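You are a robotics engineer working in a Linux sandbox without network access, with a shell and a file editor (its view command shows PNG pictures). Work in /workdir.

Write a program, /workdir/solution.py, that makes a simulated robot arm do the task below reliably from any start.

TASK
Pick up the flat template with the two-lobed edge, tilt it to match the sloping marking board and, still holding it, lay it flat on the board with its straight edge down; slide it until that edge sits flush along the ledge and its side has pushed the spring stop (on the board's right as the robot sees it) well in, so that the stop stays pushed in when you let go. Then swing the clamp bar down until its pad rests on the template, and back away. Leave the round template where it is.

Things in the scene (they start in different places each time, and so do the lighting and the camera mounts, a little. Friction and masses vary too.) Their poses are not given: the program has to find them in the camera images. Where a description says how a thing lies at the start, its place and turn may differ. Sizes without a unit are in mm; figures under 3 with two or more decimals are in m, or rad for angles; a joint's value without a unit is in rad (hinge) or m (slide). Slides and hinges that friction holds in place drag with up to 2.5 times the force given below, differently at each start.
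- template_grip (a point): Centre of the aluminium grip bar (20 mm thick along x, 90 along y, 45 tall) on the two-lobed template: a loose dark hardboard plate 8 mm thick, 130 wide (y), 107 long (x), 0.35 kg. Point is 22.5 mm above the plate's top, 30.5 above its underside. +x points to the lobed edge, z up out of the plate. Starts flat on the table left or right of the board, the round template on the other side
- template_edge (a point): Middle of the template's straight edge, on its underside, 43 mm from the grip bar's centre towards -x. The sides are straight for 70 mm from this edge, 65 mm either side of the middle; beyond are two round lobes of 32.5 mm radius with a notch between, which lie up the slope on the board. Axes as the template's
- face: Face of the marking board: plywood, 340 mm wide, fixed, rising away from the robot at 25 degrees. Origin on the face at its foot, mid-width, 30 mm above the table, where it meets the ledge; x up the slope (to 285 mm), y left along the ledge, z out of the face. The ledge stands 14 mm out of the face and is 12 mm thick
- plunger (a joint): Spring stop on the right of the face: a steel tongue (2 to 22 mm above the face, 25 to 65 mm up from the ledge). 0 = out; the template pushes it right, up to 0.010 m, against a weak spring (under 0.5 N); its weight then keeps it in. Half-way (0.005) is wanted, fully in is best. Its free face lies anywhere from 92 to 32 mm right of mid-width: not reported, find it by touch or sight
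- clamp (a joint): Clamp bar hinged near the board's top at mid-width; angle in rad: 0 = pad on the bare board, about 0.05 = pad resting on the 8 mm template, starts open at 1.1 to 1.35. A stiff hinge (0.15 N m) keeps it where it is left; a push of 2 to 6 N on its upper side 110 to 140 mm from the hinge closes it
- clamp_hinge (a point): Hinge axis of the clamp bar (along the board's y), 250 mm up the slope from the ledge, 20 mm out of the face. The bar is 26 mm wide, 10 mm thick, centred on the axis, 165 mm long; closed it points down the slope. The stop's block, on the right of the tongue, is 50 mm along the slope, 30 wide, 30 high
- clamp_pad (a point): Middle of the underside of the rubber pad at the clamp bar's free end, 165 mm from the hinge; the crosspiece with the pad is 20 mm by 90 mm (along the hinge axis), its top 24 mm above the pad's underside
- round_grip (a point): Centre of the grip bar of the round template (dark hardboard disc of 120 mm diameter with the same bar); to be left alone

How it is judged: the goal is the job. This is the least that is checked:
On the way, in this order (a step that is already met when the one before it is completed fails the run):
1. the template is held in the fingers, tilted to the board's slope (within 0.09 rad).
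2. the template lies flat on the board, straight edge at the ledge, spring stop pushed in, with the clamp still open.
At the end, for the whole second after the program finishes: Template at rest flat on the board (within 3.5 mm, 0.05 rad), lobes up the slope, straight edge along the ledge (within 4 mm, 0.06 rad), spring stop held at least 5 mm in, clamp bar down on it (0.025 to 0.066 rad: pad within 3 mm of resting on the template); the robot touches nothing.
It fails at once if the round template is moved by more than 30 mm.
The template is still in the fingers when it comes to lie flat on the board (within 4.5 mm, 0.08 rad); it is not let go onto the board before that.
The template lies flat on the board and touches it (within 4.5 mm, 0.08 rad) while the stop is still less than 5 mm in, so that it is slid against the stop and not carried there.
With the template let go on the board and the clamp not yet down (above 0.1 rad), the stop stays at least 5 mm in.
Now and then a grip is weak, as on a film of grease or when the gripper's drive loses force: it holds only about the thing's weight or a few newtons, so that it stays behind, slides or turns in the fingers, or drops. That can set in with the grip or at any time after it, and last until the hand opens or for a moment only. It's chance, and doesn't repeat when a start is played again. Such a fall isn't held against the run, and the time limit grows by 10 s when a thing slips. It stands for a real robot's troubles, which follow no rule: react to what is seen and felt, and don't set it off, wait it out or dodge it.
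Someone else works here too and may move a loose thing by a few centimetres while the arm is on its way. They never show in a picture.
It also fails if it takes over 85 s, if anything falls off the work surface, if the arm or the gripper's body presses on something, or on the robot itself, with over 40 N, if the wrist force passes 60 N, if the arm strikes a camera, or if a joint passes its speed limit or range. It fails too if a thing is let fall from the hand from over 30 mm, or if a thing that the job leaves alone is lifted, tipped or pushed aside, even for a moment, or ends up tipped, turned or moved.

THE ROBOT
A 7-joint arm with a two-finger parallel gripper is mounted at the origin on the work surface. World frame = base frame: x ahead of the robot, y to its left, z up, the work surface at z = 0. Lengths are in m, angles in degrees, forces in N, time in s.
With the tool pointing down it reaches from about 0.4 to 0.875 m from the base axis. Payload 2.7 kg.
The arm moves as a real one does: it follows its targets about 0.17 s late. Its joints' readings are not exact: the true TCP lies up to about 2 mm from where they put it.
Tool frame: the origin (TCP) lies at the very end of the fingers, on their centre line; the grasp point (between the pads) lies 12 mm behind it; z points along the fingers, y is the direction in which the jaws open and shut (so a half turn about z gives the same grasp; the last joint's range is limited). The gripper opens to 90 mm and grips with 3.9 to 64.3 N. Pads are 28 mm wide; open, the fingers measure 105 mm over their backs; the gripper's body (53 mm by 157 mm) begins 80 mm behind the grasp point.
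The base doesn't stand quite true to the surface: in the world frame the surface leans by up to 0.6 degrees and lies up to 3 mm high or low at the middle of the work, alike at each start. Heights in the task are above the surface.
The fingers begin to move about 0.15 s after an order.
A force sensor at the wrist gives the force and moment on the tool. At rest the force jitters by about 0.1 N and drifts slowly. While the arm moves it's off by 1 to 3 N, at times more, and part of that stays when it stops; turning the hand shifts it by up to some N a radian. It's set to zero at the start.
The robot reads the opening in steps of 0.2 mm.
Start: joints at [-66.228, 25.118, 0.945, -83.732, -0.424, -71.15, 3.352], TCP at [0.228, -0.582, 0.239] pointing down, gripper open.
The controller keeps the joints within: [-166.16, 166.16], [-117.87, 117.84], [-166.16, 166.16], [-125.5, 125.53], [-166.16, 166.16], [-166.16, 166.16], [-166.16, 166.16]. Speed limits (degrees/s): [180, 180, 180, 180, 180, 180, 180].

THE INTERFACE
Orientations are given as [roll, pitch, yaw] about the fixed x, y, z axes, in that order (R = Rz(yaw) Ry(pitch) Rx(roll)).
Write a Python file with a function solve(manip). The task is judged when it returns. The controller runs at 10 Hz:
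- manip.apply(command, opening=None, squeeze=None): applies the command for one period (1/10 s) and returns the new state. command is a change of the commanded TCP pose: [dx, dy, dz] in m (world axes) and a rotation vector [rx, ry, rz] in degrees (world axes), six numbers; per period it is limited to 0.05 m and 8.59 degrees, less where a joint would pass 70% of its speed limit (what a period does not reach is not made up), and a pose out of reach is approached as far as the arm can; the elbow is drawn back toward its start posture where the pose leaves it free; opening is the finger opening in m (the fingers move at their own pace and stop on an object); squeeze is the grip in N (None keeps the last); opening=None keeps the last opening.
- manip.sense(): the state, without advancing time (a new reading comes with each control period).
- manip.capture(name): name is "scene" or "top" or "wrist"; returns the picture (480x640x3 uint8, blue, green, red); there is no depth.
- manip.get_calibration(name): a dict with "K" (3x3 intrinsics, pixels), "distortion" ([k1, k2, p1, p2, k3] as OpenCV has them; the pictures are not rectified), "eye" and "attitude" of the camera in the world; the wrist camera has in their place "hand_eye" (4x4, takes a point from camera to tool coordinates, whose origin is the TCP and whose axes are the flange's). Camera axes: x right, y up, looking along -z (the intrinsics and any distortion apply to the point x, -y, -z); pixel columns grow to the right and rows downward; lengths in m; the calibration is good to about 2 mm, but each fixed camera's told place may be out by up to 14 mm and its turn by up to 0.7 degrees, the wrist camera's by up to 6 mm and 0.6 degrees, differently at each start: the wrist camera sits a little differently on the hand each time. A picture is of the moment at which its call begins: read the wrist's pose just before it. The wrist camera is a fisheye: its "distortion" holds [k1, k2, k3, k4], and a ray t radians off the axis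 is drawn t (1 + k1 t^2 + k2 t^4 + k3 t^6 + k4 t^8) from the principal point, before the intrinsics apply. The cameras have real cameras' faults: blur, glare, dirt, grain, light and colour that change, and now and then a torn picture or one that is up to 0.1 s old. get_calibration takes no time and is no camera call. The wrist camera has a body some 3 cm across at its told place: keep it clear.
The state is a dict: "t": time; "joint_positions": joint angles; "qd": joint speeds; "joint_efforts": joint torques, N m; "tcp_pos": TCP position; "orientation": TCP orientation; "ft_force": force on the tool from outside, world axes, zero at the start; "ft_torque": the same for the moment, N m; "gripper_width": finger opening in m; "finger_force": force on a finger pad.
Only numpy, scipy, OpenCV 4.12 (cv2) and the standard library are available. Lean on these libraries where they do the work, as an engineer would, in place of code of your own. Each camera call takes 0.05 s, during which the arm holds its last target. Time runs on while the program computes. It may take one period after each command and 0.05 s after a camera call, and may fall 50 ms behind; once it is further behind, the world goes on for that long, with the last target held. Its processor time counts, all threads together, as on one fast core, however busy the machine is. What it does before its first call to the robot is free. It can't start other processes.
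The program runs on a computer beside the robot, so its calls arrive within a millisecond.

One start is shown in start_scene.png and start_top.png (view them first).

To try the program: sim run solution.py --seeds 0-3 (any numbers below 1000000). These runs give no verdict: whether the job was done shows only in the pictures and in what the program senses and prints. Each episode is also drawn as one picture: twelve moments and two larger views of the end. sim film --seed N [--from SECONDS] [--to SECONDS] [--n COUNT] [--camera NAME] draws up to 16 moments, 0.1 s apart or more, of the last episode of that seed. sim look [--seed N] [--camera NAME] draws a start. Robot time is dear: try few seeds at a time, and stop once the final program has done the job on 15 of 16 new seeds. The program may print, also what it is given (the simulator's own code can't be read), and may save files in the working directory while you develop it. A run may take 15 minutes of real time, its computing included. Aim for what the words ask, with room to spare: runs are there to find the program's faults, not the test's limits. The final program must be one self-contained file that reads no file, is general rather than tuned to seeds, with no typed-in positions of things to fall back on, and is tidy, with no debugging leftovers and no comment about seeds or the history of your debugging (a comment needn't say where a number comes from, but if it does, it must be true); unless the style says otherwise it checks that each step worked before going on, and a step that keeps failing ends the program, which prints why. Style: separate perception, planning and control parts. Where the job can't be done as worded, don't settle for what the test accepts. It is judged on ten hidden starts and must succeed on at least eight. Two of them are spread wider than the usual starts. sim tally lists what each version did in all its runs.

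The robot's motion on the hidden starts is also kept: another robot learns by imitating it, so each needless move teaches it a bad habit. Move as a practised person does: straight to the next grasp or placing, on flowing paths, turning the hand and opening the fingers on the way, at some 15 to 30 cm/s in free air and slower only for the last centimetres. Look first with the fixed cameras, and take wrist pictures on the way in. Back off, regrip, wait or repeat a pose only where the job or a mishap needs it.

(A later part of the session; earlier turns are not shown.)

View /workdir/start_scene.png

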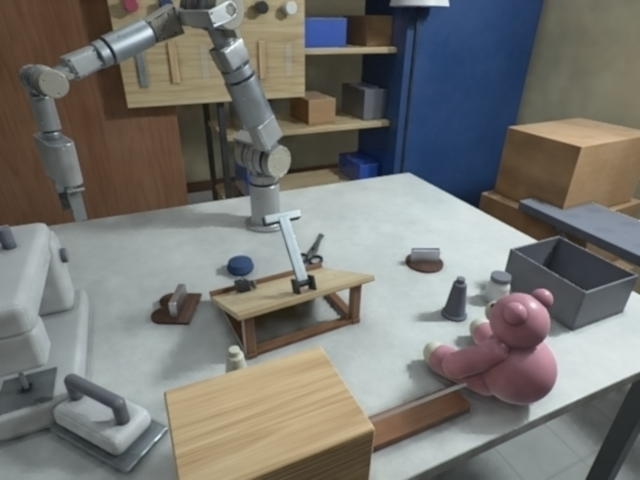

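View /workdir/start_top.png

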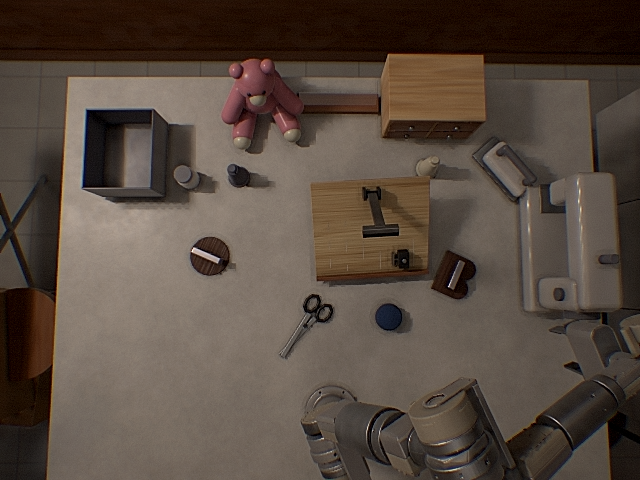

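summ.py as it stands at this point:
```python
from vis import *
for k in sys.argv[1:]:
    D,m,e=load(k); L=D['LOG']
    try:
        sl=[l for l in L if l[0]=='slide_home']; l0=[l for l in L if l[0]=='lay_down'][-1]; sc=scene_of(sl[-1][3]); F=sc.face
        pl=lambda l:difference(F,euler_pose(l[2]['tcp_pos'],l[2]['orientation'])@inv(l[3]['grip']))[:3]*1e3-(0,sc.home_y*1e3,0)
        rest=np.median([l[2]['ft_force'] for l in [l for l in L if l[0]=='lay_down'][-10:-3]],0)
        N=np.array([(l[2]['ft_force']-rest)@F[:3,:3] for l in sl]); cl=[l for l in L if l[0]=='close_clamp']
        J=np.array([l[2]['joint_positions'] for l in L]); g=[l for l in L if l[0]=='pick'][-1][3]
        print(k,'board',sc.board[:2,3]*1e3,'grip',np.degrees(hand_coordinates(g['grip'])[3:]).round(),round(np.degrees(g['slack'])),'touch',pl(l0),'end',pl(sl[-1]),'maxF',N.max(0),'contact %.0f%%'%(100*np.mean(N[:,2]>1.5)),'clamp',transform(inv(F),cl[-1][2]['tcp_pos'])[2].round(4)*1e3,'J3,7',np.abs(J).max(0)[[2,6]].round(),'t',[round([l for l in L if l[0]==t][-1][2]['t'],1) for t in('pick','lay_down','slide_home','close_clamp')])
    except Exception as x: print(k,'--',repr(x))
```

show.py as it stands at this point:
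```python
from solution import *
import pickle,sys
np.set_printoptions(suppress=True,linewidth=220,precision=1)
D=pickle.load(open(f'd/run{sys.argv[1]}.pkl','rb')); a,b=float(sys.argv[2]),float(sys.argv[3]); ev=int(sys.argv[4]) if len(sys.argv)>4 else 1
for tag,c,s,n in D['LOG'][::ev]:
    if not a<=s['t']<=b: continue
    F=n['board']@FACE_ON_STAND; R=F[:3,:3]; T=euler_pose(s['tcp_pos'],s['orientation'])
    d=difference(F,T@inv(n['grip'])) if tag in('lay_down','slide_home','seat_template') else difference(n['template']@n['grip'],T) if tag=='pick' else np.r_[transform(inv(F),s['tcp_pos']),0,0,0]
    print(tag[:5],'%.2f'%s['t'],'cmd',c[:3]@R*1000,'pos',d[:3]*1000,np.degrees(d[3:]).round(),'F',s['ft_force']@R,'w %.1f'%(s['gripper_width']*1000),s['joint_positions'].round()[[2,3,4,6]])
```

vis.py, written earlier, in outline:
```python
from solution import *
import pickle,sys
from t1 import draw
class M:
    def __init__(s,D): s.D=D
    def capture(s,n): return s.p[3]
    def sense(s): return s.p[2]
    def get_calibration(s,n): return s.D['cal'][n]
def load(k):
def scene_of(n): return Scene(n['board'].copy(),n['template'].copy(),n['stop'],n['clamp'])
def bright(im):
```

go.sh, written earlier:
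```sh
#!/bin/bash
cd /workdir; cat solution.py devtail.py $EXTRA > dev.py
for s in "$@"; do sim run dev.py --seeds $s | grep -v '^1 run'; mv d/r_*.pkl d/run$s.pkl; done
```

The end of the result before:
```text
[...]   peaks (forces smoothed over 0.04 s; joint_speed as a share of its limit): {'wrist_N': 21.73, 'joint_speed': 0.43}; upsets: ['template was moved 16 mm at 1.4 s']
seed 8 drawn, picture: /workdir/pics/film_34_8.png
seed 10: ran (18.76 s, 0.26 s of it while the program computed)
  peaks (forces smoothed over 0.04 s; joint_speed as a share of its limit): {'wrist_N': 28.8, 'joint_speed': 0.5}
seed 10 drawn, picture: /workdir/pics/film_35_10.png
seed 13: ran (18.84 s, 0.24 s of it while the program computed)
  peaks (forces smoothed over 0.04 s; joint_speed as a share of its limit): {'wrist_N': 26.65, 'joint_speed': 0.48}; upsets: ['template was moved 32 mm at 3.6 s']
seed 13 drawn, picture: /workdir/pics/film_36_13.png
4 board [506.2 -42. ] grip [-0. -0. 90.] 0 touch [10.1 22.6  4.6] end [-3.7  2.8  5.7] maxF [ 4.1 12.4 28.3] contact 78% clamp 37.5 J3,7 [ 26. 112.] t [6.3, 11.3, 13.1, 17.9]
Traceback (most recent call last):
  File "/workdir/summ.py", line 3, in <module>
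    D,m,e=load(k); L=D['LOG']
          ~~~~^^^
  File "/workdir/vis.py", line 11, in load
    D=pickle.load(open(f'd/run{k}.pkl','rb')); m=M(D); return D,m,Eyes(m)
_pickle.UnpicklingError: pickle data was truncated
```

```bash
cd /workdir; sed -i 's/PIC=s.PIC,/PIC=s.PIC[:55],/' devtail.py; echo '
Job.retry_=Job.retry
Job.retry=lambda s,a,f,n:s.retry_(a,f,min(n,2))' > two.py; EXTRA=two.py ./go.sh 5; python3 summ.py 7 8 10 13;  python3 show.py 4 11 13.5; python3 show.py 5 9 13; python3 vis.py 5:6,8,9,10,12.5,12.9,13.9,15 4:9.5,10.5,13,13.4
```

View /workdir/d/a.png

```text
seed 5: ran (25.65 s, 1.6 s of it while the program computed)
  peaks (forces smoothed over 0.04 s; joint_speed as a share of its limit): {'wrist_N': 30.09, 'joint_speed': 0.39}
  printed:
    12.9 s: the template is not seen to lie against the ledge and the stop
    24.2 s: the template is not seen to lie against the ledge and the stop
    Stopped: could not seat the template in 2 tries
seed 5 drawn, picture: /workdir/pics/film_37_5.png
7 board [484.3  43.5] grip [-0. -0. 90.] 0 touch [ 8.2 21.6  3.6] end [-2.3 -3.5  2.5] maxF [10.1 18.4 10.3] contact 100% clamp 36.6 J3,7 [ 40. 116.] t [6.2, 12.0, 14.3, 18.7]
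8 board [453.7  20.4] grip [ -0.   0. -90.] 10 touch [ 9.4 21.3  0.3] end [-1.3  0.7 -0.1] maxF [11.5 14.9 25.5] contact 70% clamp 35.7 J3,7 [65. 87.] t [3.4, 9.6, 11.7, 16.8]
10 board [505.6  17.2] grip [ -0.   0. -90.] 0 touch [ 9.9 22.3  3.4] end [-3.  -1.4  5.8] maxF [ 4.  10.5 30.1] contact 50% clamp 36.900000000000006 J3,7 [ 33. 146.] t [5.9, 10.4, 12.2, 16.7]
13 board [472.3  26.7] grip [ -0.   0. -90.] 0 touch [ 8.8 22.1  2.7] end [-0.3  2.5  2.5] maxF [ 4.3  8.7 26.6] contact 50% clamp 35.7 J3,7 [ 52. 127.] t [6.0, 11.2, 12.4, 16.7]
lay_d 11.06 cmd [ 0.  -0.1 -0.5] pos [10.2  8.5  5.5] [ 0.  0. -0.] F [ 2.5  2.6 -3.8] w 19.9 [  -9. -125.    8.  -94.]
lay_d 11.16 cmd [-0.  -0.  -0.5] pos [10.2  8.5  5. ] [ 0.  0. -0.] F [ 2.2  2.9 -1.9] w 19.9 [  -9. -125.    8.  -94.]
lay_d 11.26 cmd [-0.  -0.  -0.5] pos [10.1  8.6  4.6] [ 0.  0. -0.] F [1.6 3.5 0.5] w 19.9 [  -9. -125.    8.  -94.]
slide 11.36 cmd [-1.8 -2.5  0.6] pos [10.1  8.6  4.1] [ 0.  0. -0.] F [1.7 3.7 0.6] w 19.9 [  -9. -125.    8.  -94.]
slide 11.46 cmd [-1.4 -2.5 -0. ] pos [10.   8.4  3.9] [ 0. -0.  0.] F [2.8 3.5 0.3] w 19.9 [  -9. -125.    9.  -95.]
slide 11.56 cmd [-1.2 -2.5  0. ] pos [9.4 7.9 3.8] [ 0. -0.  0.] F [3.1 3.4 0.5] w 19.9 [  -9. -125.   10.  -96.]
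slide 11.66 cmd [-0.9 -2.5 -0. ] pos [8.7 7.  3.7] [ 0. -0.  0.] F [ 5.1  8.9 17.7] w 19.9 [  -9. -125.   11.  -97.]
slide 11.76 cmd [-0.9 -2.4  0.4] pos [8.2 5.7 3.6] [ 0. -0.  0.] F [ 5.3 10.8 23.8] w 19.9 [  -9. -125.   12.  -99.]
slide 11.86 cmd [-0.9 -2.2  0.4] pos [7.6 4.  3.4] [ 0. -0.  0.] F [ 5.  10.3 24.3] w 19.9 [  -9. -125.   13. -100.]
slide 11.96 cmd [-0.9 -1.9  0.4] pos [7.1 2.4 3.4] [ 0. -0.  0.] F [ 5.1 10.7 24.1] w 19.9 [  -9. -125.   14. -101.]
slide 12.06 cmd [-0.9 -1.7  0.4] pos [ 6.  -0.3  3.4] [ 0. -0.  0.] F [ 4.8  8.1 16.3] w 19.9 [  -9. -125.   15. -102.]
slide 12.16 cmd [-0.9 -1.3  0.4] pos [ 4.3 -3.2  3.5] [ 0. -0.  0.] F [4.1 5.4 5.7] w 19.9 [ -10. -125.   15. -103.]
slide 12.26 cmd [-0.9 -1.1  0.2] pos [ 2.3 -6.1  3.7] [ 0. -0.  0.] F [ 3.1  4.4 -0.8] w 19.9 [ -10. -125.   16. -104.]
slide 12.36 cmd [-0.9 -0.9  0. ] pos [-0.1 -8.4  4.1] [0. 0. 0.] F [ 4.   7.6 -3. ] w 19.9 [ -10. -125.   17. -105.]
slide 12.46 cmd [-0.9 -0.9 -0.2] pos [-1.4 -9.2  4.4] [0. 0. 0.] F [ 4.1 10.6 -3.8] w 19.9 [ -10. -125.   18. -106.]
slide 12.56 cmd [-0.9  0.  -0.2] pos [-1.8 -9.6  4.5] [0. 0. 0.] F [ 4.5 12.1 -3.5] w 19.9 [ -10. -125.   19. -107.]
slide 12.66 cmd [-0.9  0.  -0.2] pos [ -2.3 -10.5   4.6] [ 0.  0. -0.] F [ 5.2 14.4 -2. ] w 19.9 [ -11. -125.   19. -108.]
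slide 12.76 cmd [-0.9  0.  -0.2] pos [ -2.7 -10.8   4.9] [ 0.  0. -0.] F [ 5.4 14.6 -1.9] w 19.9 [ -11. -125.   20. -108.]
slide 12.86 cmd [-0.9  0.  -0.2] pos [ -3.  -11.    5.1] [ 0. -0. -0.] F [ 5.3 14.2 -1.9] w 19.9 [ -11. -125.   21. -109.]
slide 12.96 cmd [-0.9  0.  -0.2] pos [ -3.4 -11.1   5.4] [ 0. -0. -0.] F [ 5.  13.6 -2.1] w 19.9 [ -11. -125.   22. -110.]
slide 13.06 cmd [-0.9  0.  -0.2] pos [ -3.7 -11.2   5.7] [ 0. -0. -0.] F [ 6.3 13.  -3. ] w 19.9 [ -12. -125.   22. -110.]
relea 13.16 cmd [0. 0. 0.] pos [ 42.6 -12.4  26.3] [0. 0. 0.] F [10.4 13.1 -1.8] w 20.0 [ -12. -125.   23. -111.]
relea 13.26 cmd [0. 0. 0.] pos [ 41.7 -14.1  26.4] [0. 0. 0.] F [ 3.9  2.9 -0.8] w 22.5 [ -12. -125.   23. -111.]
relea 13.36 cmd [0. 0. 0.] pos [ 40.1 -17.3  26.4] [0. 0. 0.] F [ 3.5  2.4 -0.4] w 33.1 [ -13. -125.   23. -112.]
lay_d 9.05 cmd [-0.  -0.  -0.5] pos [9.5 8.6 4.4] [-0. -0.  0.] F [-2.1 -0.  -2.5] w 19.9 [ -35. -120.   22.   95.]
lay_d 9.15 cmd [-0.  -0.  -0.5] pos [9.4 8.6 3.9] [-0. -0.  0.] F [-1.9  0.1 -2.3] w 19.9 [ -35. -120.   22.   95.]
lay_d 9.25 cmd [-0.  -0.  -0.5] pos [9.4 8.5 3.4] [-0. -0.  0.] F [-1.9  0.1 -2.4] w 19.9 [ -35. -120.   22.   95.]
lay_d 9.35 cmd [-0.  -0.  -0.5] pos [9.4 8.5 2.9] [-0. -0.  0.] F [-1.6  0.2 -2.3] w 19.9 [ -34. -120.   22.   95.]
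lay_d 9.45 cmd [-0.  -0.  -0.5] pos [9.3 8.5 2.4] [-0. -0.  0.] F [-2.1  0.  -2.4] w 19.9 [ -34. -120.   22.   95.]
lay_d 9.55 cmd [-0.  -0.  -0.5] pos [9.3 8.4 1.9] [-0. -0.  0.] F [-2.  -0.  -2.5] w 19.9 [ -34. -120.   22.   95.]
lay_d 9.65 cmd [-0.  -0.  -0.5] pos [9.2 8.4 1.4] [-0. -0.  0.] F [-1.7 -0.1 -2.3] w 19.9 [ -34. -120.   22.   95.]
lay_d 9.75 cmd [-0.  -0.  -0.5] pos [9.4 8.5 0.9] [-0. -0.  0.] F [-1.9 -0.1 -2.5] w 19.9 [ -34. -120.   22.   95.]
lay_d 9.85 cmd [-0.  -0.  -0.5] pos [10.   8.8  0.4] [-0. -0.  0.] F [-1.9  0.2 -1.9] w 19.9 [ -34. -120.   22.   95.]
lay_d 9.95 cmd [-0.  -0.  -0.5] pos [9.9 8.9 0.1] [-0. -0.  0.] F [-3.5  0.7  9.1] w 19.9 [ -34. -120.   22.   95.]
slide 10.05 cmd [-1.8 -2.5  0.6] pos [9.9 8.9 0. ] [-0. -0.  0.] F [-5.1  2.1 25.6] w 19.9 [ -34. -120.   22.   95.]
slide 10.15 cmd [-1.4 -2.5  0.4] pos [ 9.9  8.8 -0.2] [-0. -0.  0.] F [-6.8  3.  29.4] w 19.9 [ -34. -120.   22.   94.]
slide 10.25 cmd [-1.2 -2.5  0.4] pos [ 9.9  8.6 -0.7] [-0. -0.  0.] F [-7.1  5.8 26.3] w 19.9 [ -34. -120.   22.   94.]
slide 10.35 cmd [-0.9 -2.5  0.4] pos [10.1  8.2 -0.9] [-0. -0.  0.] F [-3.9  8.1 18.2] w 19.9 [ -33. -120.   22.   94.]
slide 10.45 cmd [-0.9 -2.5  0.4] pos [10.1  5.4 -1. ] [-0. -0.  0.] F [-1.6  5.1 10.9] w 19.9 [ -33. -120.   22.   94.]
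slide 10.55 cmd [-0.9 -2.2  0.3] pos [ 9.1  1.5 -1. ] [-0. -0.  0.] F [-1.3  3.   6.8] w 19.9 [ -33. -120.   22.   93.]
slide 10.65 cmd [-0.9 -1.7  0.2] pos [ 7.6 -1.8 -0.9] [-0. -0.  0.] F [-1.4  1.7  0.8] w 19.9 [ -33. -121.   22.   93.]
slide 10.75 cmd [-0.9 -1.4 -0. ] pos [ 4.6 -5.6 -0.5] [-1. -0.  0.] F [-1.5  0.6 -1.8] w 19.9 [ -33. -121.   22.   93.]
slide 10.85 cmd [-0.9 -1.1 -0.2] pos [ 1.5 -8.4  0.2] [-1.  0.  0.] F [-2.2  0.2 -2.6] w 19.9 [ -33. -122.   22.   93.]
slide 10.95 cmd [-0.9 -0.9 -0.2] pos [ 1.  -9.7  0.7] [-0. -0.  0.] F [-0.9  0.6 -2.7] w 19.9 [ -33. -122.   23.   92.]
slide 11.05 cmd [-0.9 -0.9 -0.2] pos [  0.9 -10.4   1. ] [-0. -0.  0.] F [ 0.5  0.9 -2.7] w 19.9 [ -33. -122.   23.   92.]
slide 11.15 cmd [-0.9 -0.9 -0.2] pos [  0.7 -11.    1.1] [-0. -0.  0.] F [ 1.8  1.3 -3.1] w 19.9 [ -33. -122.   23.   92.]
slide 11.25 cmd [ 0.1 -0.9 -0.2] pos [  0.6 -11.7   1.1] [-0. -0. -0.] F [ 3.7  1.9 -2.7] w 20.0 [ -33. -122.   23.   92.]
slide 11.35 cmd [ 0.2 -0.9 -0.2] pos [  0.6 -12.4   1. ] [-0. -0. -0.] F [ 4.3  2.  -2.8] w 20.0 [ -32. -122.   23.   92.]
slide 11.45 cmd [ 0.3 -0.9 -0.2] pos [  0.5 -13.3   0.8] [-0. -0. -0.] F [ 3.9  2.2 -2.4] w 20.0 [ -32. -122.   23.   92.]
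slide 11.60 cmd [ 0.2 -0.9 -0.2] pos [  0.5 -14.5   0.5] [-0. -0. -0.] F [ 3.6  2.3 -2.4] w 20.0 [ -32. -122.   23.   91.]
slide 11.70 cmd [ 0.2 -0.9 -0.2] pos [  0.6 -15.3   0.4] [-0. -0. -0.] F [ 3.5  2.1 -2.2] w 20.0 [ -32. -122.   23.   91.]
slide 11.80 cmd [ 0.2 -0.9 -0.2] pos [  0.5 -16.1   0.2] [-0. -0. -0.] F [ 2.7  2.3 -2.2] w 20.0 [ -32. -122.   23.   91.]
slide 11.95 cmd [ 0.1 -0.9 -0.2] pos [  0.6 -16.5  -0.1] [-0. -0.  0.] F [ 2.4  3.9 -2. ] w 20.0 [ -32. -122.   23.   91.]
slide 12.05 cmd [ 0.1 -0.9 -0.2] pos [  0.6 -16.7  -0.2] [-0. -0.  0.] F [ 2.4  5.  -1.9] w 20.0 [ -32. -122.   23.   91.]
slide 12.15 cmd [ 0.1 -0.9 -0.2] pos [  0.7 -17.1  -0.4] [-0. -0.  0.] F [ 2.3  5.9 -1.7] w 20.0 [ -31. -122.   23.   91.]
slide 12.30 cmd [ 0.1 -0.9 -0.2] pos [  0.7 -17.3  -0.6] [-0. -0.  0.] F [1.6 8.  1.7] w 20.0 [ -31. -122.   23.   90.]
slide 12.40 cmd [ 0.  -0.9 -0. ] pos [  0.7 -17.4  -0.6] [-0. -0.  0.] F [1.6 9.1 3.5] w 20.0 [ -31. -122.   23.   90.]
slide 12.50 cmd [ 0.  -0.9 -0. ] pos [  0.6 -17.6  -0.6] [-0. -0.  0.] F [ 1.5 10.3  3.9] w 20.0 [ -31. -123.   23.   90.]
slide 12.65 cmd [ 0.  -0.9 -0. ] pos [  0.6 -18.   -0.6] [ 0. -0.  0.] F [ 0.9 11.3  5. ] w 20.0 [ -31. -123.   23.   90.]
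relea 12.75 cmd [0. 0. 0.] pos [ 42.9 -22.6  21.9] [0. 0. 0.] F [ 0.6 12.5  5.4] w 20.0 [ -31. -123.   23.   90.]
relea 12.85 cmd [0. 0. 0.] pos [ 41.9 -24.1  21.7] [0. 0. 0.] F [-0.4  1.6  0.1] w 22.5 [ -31. -123.   23.   90.]
relea 12.95 cmd [0. 0. 0.] pos [ 39.9 -26.5  21.4] [0. 0. 0.] F [-1.  -0.1 -0.2] w 33.1 [ -31. -123.   23.   90.]
```

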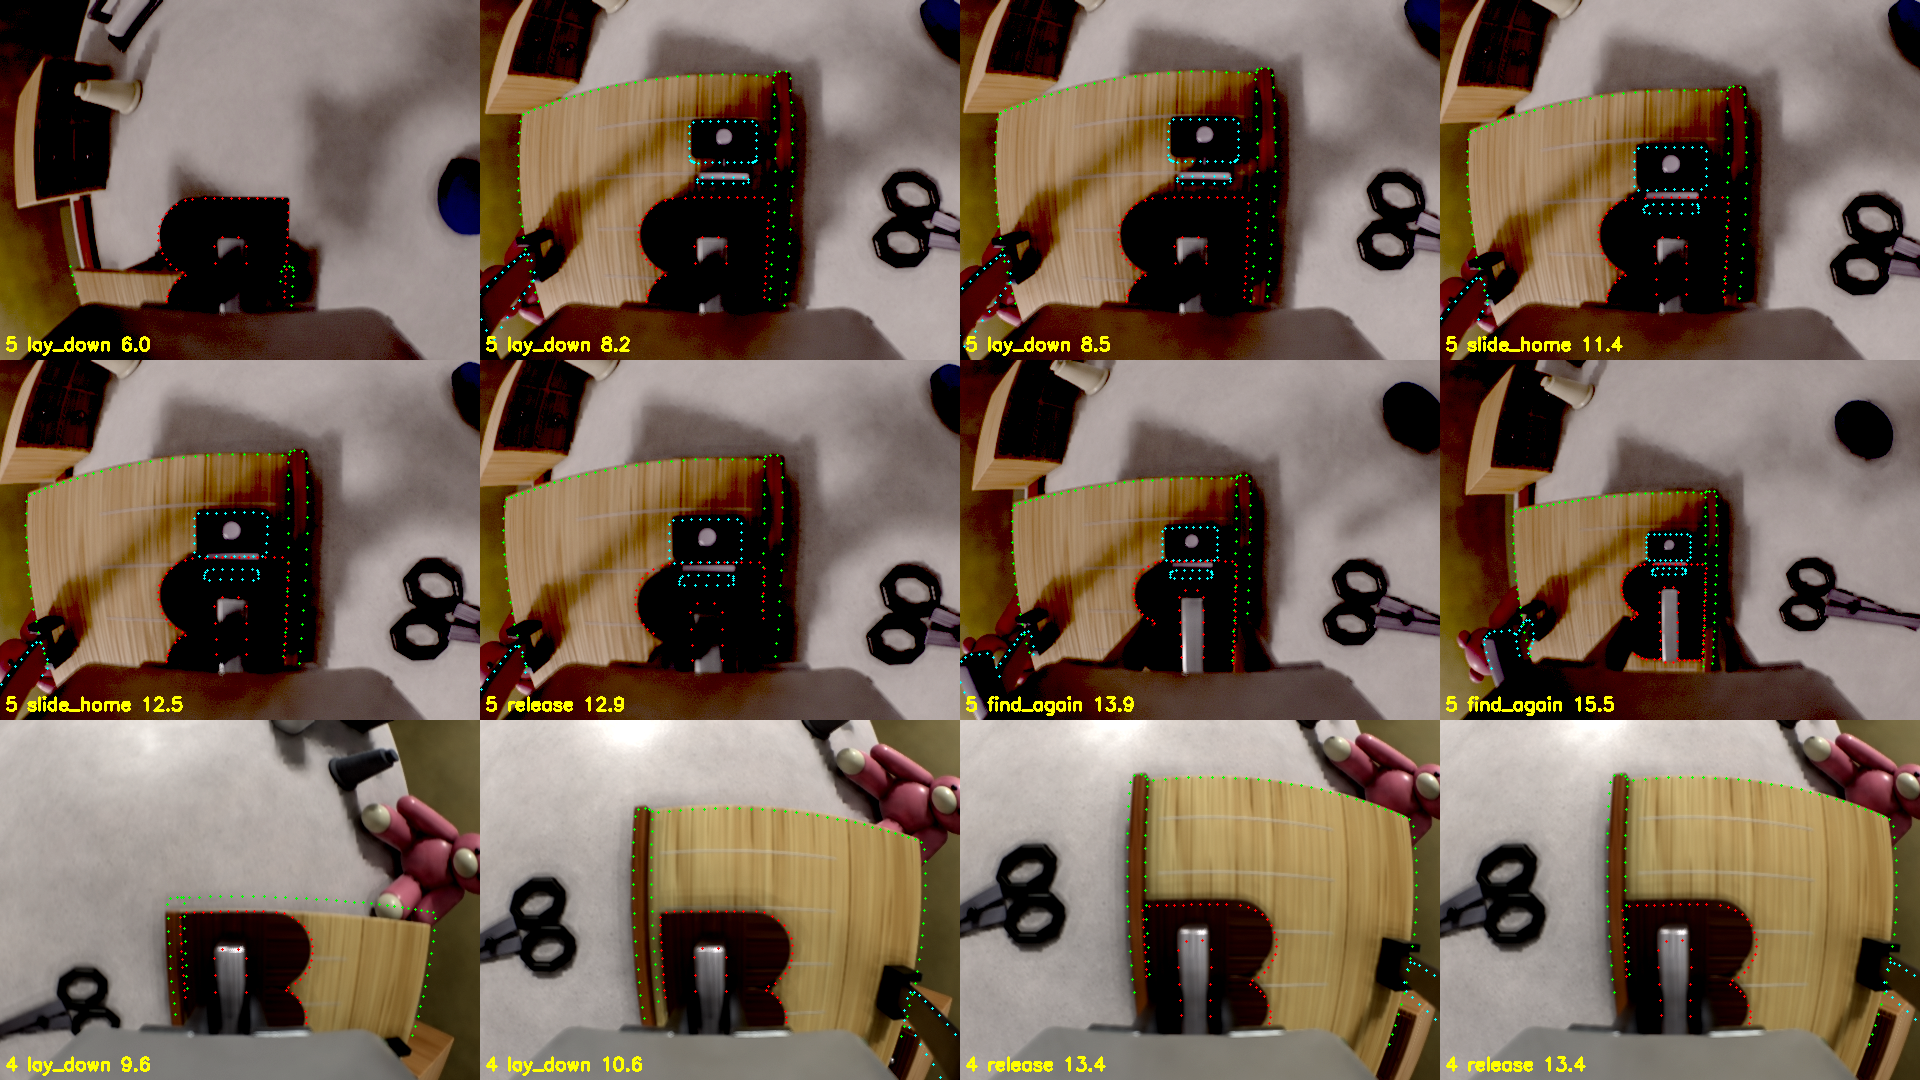

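```bash
cd /workdir; cat > dbg2.py <<'E'
from vis import *
out=[]
for k in sys.argv[1:]:
    D,m,e=load(k); m.p=D['PIC'][0]; v=e.top_view()
    b=best_fit(v,BOARD,search(v,BOARD,np.eye(4),(0.30,-0.35),(0.75,0.35),np.radians(np.arange(-36,37,3)),3,0.005),(0.02,0.02,0.003,0,0,0.1),(6,4,3,2)); sc=Scene(b.pose,b.pose)
    sc.stop_y=best_value(v,sc.stop,np.arange(-0.098,-0.026,0.001)); sc.clamp_angle=best_value(v,sc.clamp,np.arange(1.04,1.42,.02))
    im=cv2.resize(bright(m.p[3]),None,fx=5,fy=5,interpolation=cv2.INTER_CUBIC); draw(im,v,sc.stop()+sc.clamp(),np.eye(4),(0,255,0),5); draw(im,v,BOARD,sc.board,(0,255,0),5)
    c=(v.project(transform(sc.face,[(0.08,-.07,0)]))[0]*5).astype(int); im=im[c[1]-200:c[1]+200,c[0]-240:c[0]+240].copy(); cv2.putText(im,f"{k} {sc.stop_y:.3f} {sc.clamp_angle:.2f}",(5,390),0,.7,(0,255,255),2); out.append(im)
tile(out)
E
python3 dbg2.py 4 5 7 8 10 13 11 15 0 1 2 9
```

View /workdir/d/a.png

View /workdir/pics/film_31_4.png

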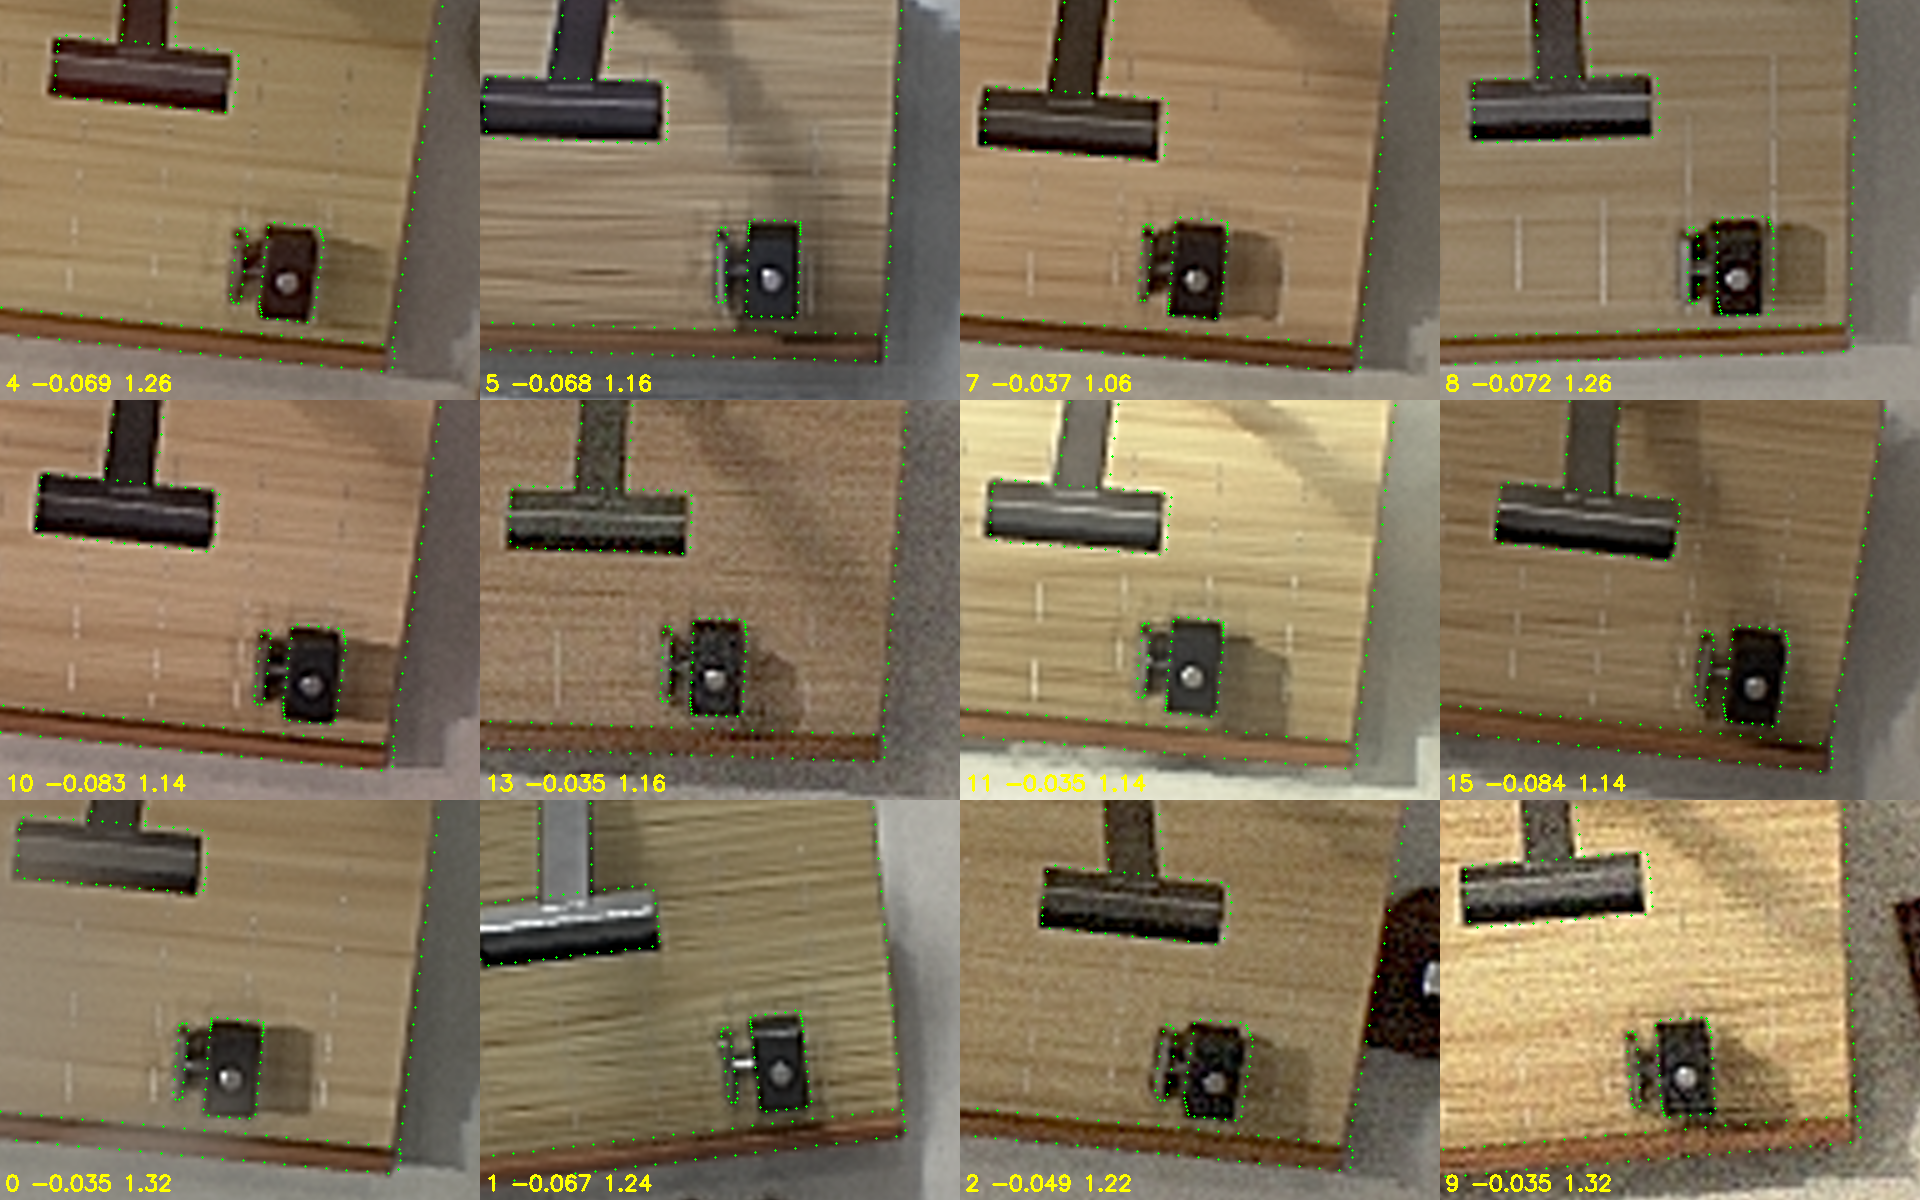

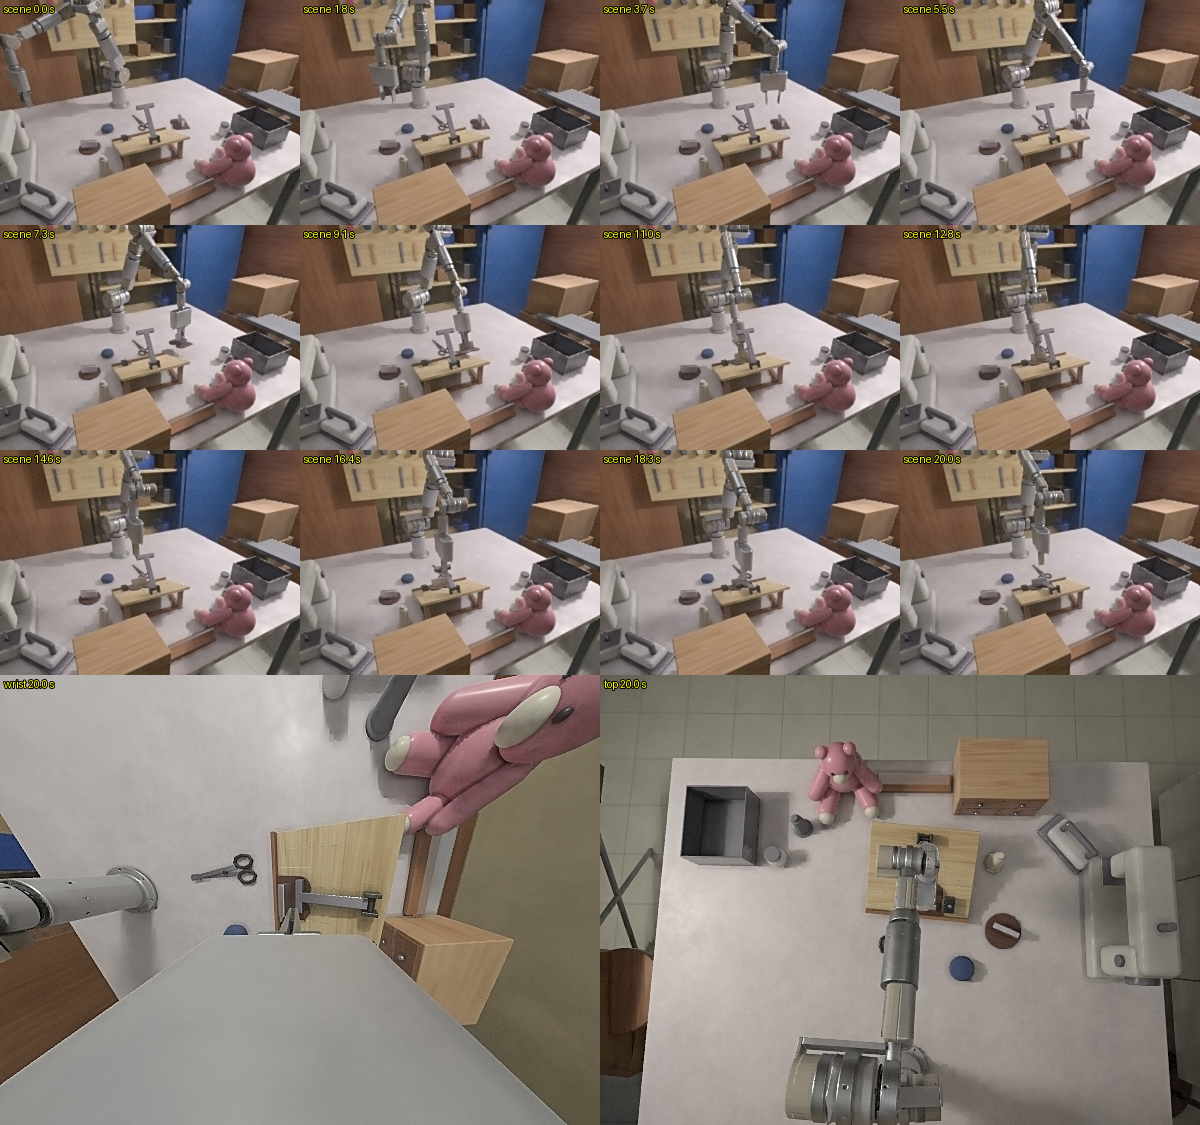

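```bash
cd /workdir; sim film --seed 4 --from 14.2 --to 14.8 --n 2 --camera wrist; python3 - <<'E'
import sys; sys.argv=['x']
from vis import *
D,m,e=load(4)
for l in D['LOG']:
    if l[0]=='lay_down' and l[2]['t']>9.3: print(round(l[2]['t'],2),l[3]['board'][:2,3]*1e3,np.degrees(heading(l[3]['board'])).round(1),l[3]['grip'][:3,3]*1e3)
E
```

```text
picture: /workdir/pics/part_0_4.png
9.36 [510.5 -35.8] -2.9 [43.  -0.3 28.3]
9.46 [510.5 -35.8] -2.9 [43.  -0.3 28.3]
9.56 [510.5 -35.8] -2.9 [43.  -0.3 28.3]
9.71 [510.5 -35.8] -2.9 [43.  -0.3 22. ]
9.81 [510.5 -35.8] -2.9 [43.  -0.3 22. ]
9.91 [510.5 -35.8] -2.9 [43.  -0.3 22. ]
10.06 [506.6 -35.6] -3.3 [43.  -0.3 22. ]
10.16 [506.6 -35.6] -3.3 [43.  -0.3 22. ]
10.26 [506.6 -35.6] -3.3 [43.  -0.3 22. ]
10.41 [506.2 -42. ] -3.4 [43.  -0.4 22. ]
10.51 [506.2 -42. ] -3.4 [43.  -0.4 22. ]
10.61 [506.2 -42. ] -3.4 [43.  -0.4 22. ]
10.76 [506.2 -42. ] -3.4 [43.  -0.8 22. ]
10.86 [506.2 -42. ] -3.4 [43.  -0.8 22. ]
10.96 [506.2 -42. ] -3.4 [43.  -0.8 22. ]
11.06 [506.2 -42. ] -3.4 [43.  -0.8 22. ]
11.16 [506.2 -42. ] -3.4 [43.  -0.8 22. ]
11.26 [506.2 -42. ] -3.4 [43.  -0.8 22. ]
```

View /workdir/pics/part_0_4.png

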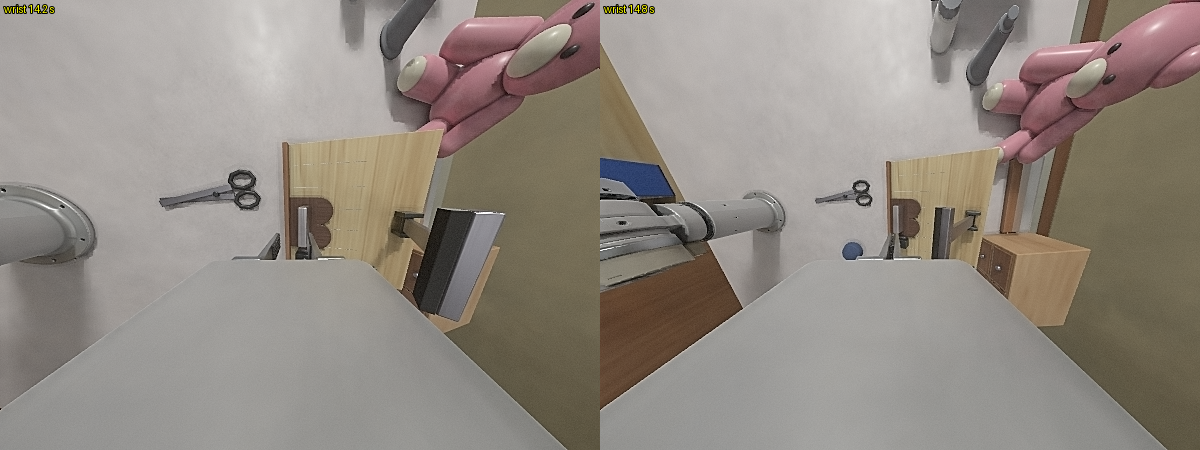

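```bash
cd /workdir; cat > dbg3.py <<'E'
from vis import *
for k in sys.argv[1:]:
  D,m,e=load(k); L=D['LOG']; n=[l for l in L if l[0]=='slide_home'][0][3]; sc=scene_of(n); print('seed',k)
  P=[p for p in D['PIC'] if p[0]=='lay_down'][-6:]+[p for p in D['PIC'] if p[0] in('slide_home','release')][:5]
  for p in P:
    m.p=p; v=e.wrist_view(); T=euler_pose(p[2]['tcp_pos'],p[2]['orientation']); tp=T@inv(n['grip'])
    i=[j for j,l in enumerate(L) if l[2]['t']<=p[2]['t']+1e-6][-1]; vel=(L[i][2]['tcp_pos']-L[i-1][2]['tcp_pos'])/(L[i][2]['t']-L[i-1][2]['t'])
    t=refine(v,TEMPLATE,tp,(.005,.01,0,0,0,.01),(8,5,3,2))
    v.hiding+=TEMPLATE.moved(tp).boxes+sc.clamp().boxes; sh=BOARD+sc.stop().moved(inv(sc.board))
    f=max([refine(v,sh,sc.board@pose(dy*Y),(.01,.01,.005,0,0,.02),(8,6,4,2)) for dy in(-.008,0,.008)],key=lambda f:f.strength)
    print(' ',p[0],round(p[2]['t'],2),'vy %.0f'%(vel[1]*1e3),'board',difference(sc.board,f.pose)[:3]*1e3,'%.2f'%f.support,'inhand',difference(tp,t.pose)[:2]*1e3,'%.2f'%t.support,'tmpl-home %.1f'%((difference(f.pose@FACE_ON_STAND,t.pose)[1]-sc.home_y)*1e3))
E
python3 dbg3.py 4 7 13 8 11
```

```text
seed 4
  lay_down 8.86 vy -153 board [ 0. -8.  0.] 0.00 inhand [ 0.1 -1.5] 0.71 tmpl-home 218.1
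  lay_down 9.21 vy -143 board [-1.4 -6.6  0.6] 0.71 inhand [-1.1 -1.5] 0.66 tmpl-home 166.6
  lay_down 9.56 vy -155 board [-0.8 -9.3 -8.8] 0.73 inhand [-1.3 -1.5] 0.60 tmpl-home 120.6
  lay_down 9.91 vy -167 board [  0.2  -8.  -10.1] 0.81 inhand [-0.9 -1.3] 0.77 tmpl-home 63.8
  lay_down 10.26 vy -35 board [-0.2  0.1 -2.3] 0.82 inhand [-0.8 -1.2] 0.81 tmpl-home 29.7
  lay_down 10.61 vy -16 board [-2.1  2.3 -1.3] 0.79 inhand [-0.4 -1.2] 0.79 tmpl-home 23.8
  release 13.36 vy -30 board [-2.6  1.4 -1.2] 0.75 inhand [1.7 8.8] 0.76 tmpl-home 5.2
seed 7
  lay_down 9.37 vy -118 board [ 0. -8.  0.] 0.00 inhand [-2.3 -1.6] 0.90 tmpl-home 211.7
  lay_down 9.72 vy -156 board [ 0.3 -5.3 -1.2] 1.00 inhand [-2.4 -1.4] 0.88 tmpl-home 158.7
  lay_down 10.07 vy -156 board [-2.  -5.7  1.8] 0.75 inhand [-2.4 -1.4] 0.88 tmpl-home 109.1
  lay_down 10.42 vy -128 board [-1.3 -0.   1.4] 0.86 inhand [-2.5 -1.2] 0.90 tmpl-home 56.1
  lay_down 10.77 vy -81 board [-2.  -2.3  0.6] 0.75 inhand [-2.5 -1.2] 0.88 tmpl-home 24.7
  lay_down 11.12 vy -4 board [-3.1  2.1 -4.3] 0.83 inhand [-2.4 -1.3] 0.88 tmpl-home 16.9
  slide_home 13.47 vy -3 board [-2.6  1.7 -3.9] 0.83 inhand [-2.1 -1.2] 0.69 tmpl-home -2.5
  slide_home 13.82 vy -2 board [-3.2 -0.9  3.3] 0.80 inhand [-2.  -0.7] 0.67 tmpl-home -0.4
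  slide_home 14.17 vy -10 board [-3.3 -0.9  3.2] 0.82 inhand [-2.1 -0.4] 0.67 tmpl-home -1.8
  release 14.62 vy -22 board [-2.6  1.7 -4.1] 0.84 inhand [-1.9 13.8] 0.68 tmpl-home 5.0
seed 13
  lay_down 8.49 vy -83 board [-4.8  1.7  7.6] 0.81 inhand [-2.8  0.2] 1.00 tmpl-home 213.0
  lay_down 8.84 vy -181 board [-5.4 -6.2  7.8] 0.72 inhand [-2.7  0.1] 0.82 tmpl-home 177.8
  lay_down 9.19 vy -146 board [ -3.6 -10.6   5. ] 0.68 inhand [-2.8  0. ] 0.77 tmpl-home 130.3
  lay_down 9.54 vy -151 board [-2.8 -0.1 -1.3] 0.69 inhand [-2.9 -0.1] 0.75 tmpl-home 67.8
  lay_down 9.89 vy -130 board [-2.4 -0.8 -2.6] 0.70 inhand [-2.8 -0.2] 0.82 tmpl-home 22.5
  lay_down 10.24 vy 14 board [-2.6  1.7 -1.7] 0.71 inhand [-3.2 -0.6] 0.75 tmpl-home 14.8
  release 12.69 vy -25 board [-3.7  5.1  3.8] 0.67 inhand [-1.   6.8] 0.74 tmpl-home -0.5
seed 8
  lay_down 6.37 vy 156 board [-0.6  4.2  6.3] 0.68 inhand [2.8 1.4] 0.89 tmpl-home -32.9
  lay_down 6.72 vy 107 board [1.3 7.1 2.6] 0.58 inhand [2.7 1.3] 0.98 tmpl-home 8.6
  lay_down 7.07 vy 12 board [0.1 1.3 3.9] 0.61 inhand [2.8 1. ] 1.00 tmpl-home 26.7
  lay_down 7.42 vy 6 board [ 3.  -0.1 -2.4] 0.66 inhand [1.9 0.8] 0.84 tmpl-home 28.4
  lay_down 7.77 vy -39 board [ 3.  -2.6 -6.1] 0.65 inhand [2.2 0.8] 0.82 tmpl-home 27.0
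  lay_down 8.12 vy -5 board [ 3.1 -2.5 -6.8] 0.63 inhand [ 1.1 -2.9] 0.54 tmpl-home 21.4
  slide_home 11.07 vy 0 board [ 2.4  0.6 -1. ] 0.54 inhand [1.7 2.2] 0.58 tmpl-home 3.5
  slide_home 11.42 vy -3 board [ 2.5  0.2 -1.4] 0.52 inhand [1.8 2.2] 0.62 tmpl-home 3.5
  release 11.97 vy -24 board [  4.6  -3.6 -10.4] 0.58 inhand [2.1 6.3] 0.58 tmpl-home 6.0
seed 11
  lay_down 8.85 vy -18 board [ -1.7 -18.    2.1] 0.67 inhand [ 2.5 -1.3] 0.77 tmpl-home 215.9
  lay_down 9.2 vy -30 board [ 0. -8.  0.] 0.00 inhand [ 1.8 -1.2] 0.81 tmpl-home 186.3
  lay_down 9.55 vy -157 board [ 0.1 -5.3 11.4] 0.92 inhand [ 1.7 -1. ] 0.75 tmpl-home 141.5
  lay_down 9.9 vy -182 board [-0.2 -1.5 10.9] 0.88 inhand [ 1.5 -1. ] 0.69 tmpl-home 78.2
  lay_down 10.25 vy -74 board [ 2.1 -6.3  8.3] 0.76 inhand [ 1.4 -0.8] 0.71 tmpl-home 45.2
  lay_down 10.6 vy -13 board [ 0.6 -1.9  9. ] 0.81 inhand [ 1.4 -0.8] 0.69 tmpl-home 26.4
  slide_home 12.95 vy -5 board [-0.2 -1.5  4.3] 0.68 inhand [ 1.7 -0.7] 0.88 tmpl-home 1.3
  slide_home 13.3 vy -4 board [-0.2 -1.6  4.4] 0.71 inhand [ 1.6 -0.4] 0.88 tmpl-home 0.9
  slide_home 13.65 vy -4 board [-0.2 -1.7  4.4] 0.69 inhand [1.5 0.2] 0.88 tmpl-home -0.8
  slide_home 14.0 vy -4 board [-0.4 -1.7  4.6] 0.67 inhand [1.6 1.1] 0.88 tmpl-home -1.4
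  release 14.35 vy -23 board [-0.1 -2.5  4.1] 0.63 inhand [ 2.2 10.8] 0.93 tmpl-home 4.7
```

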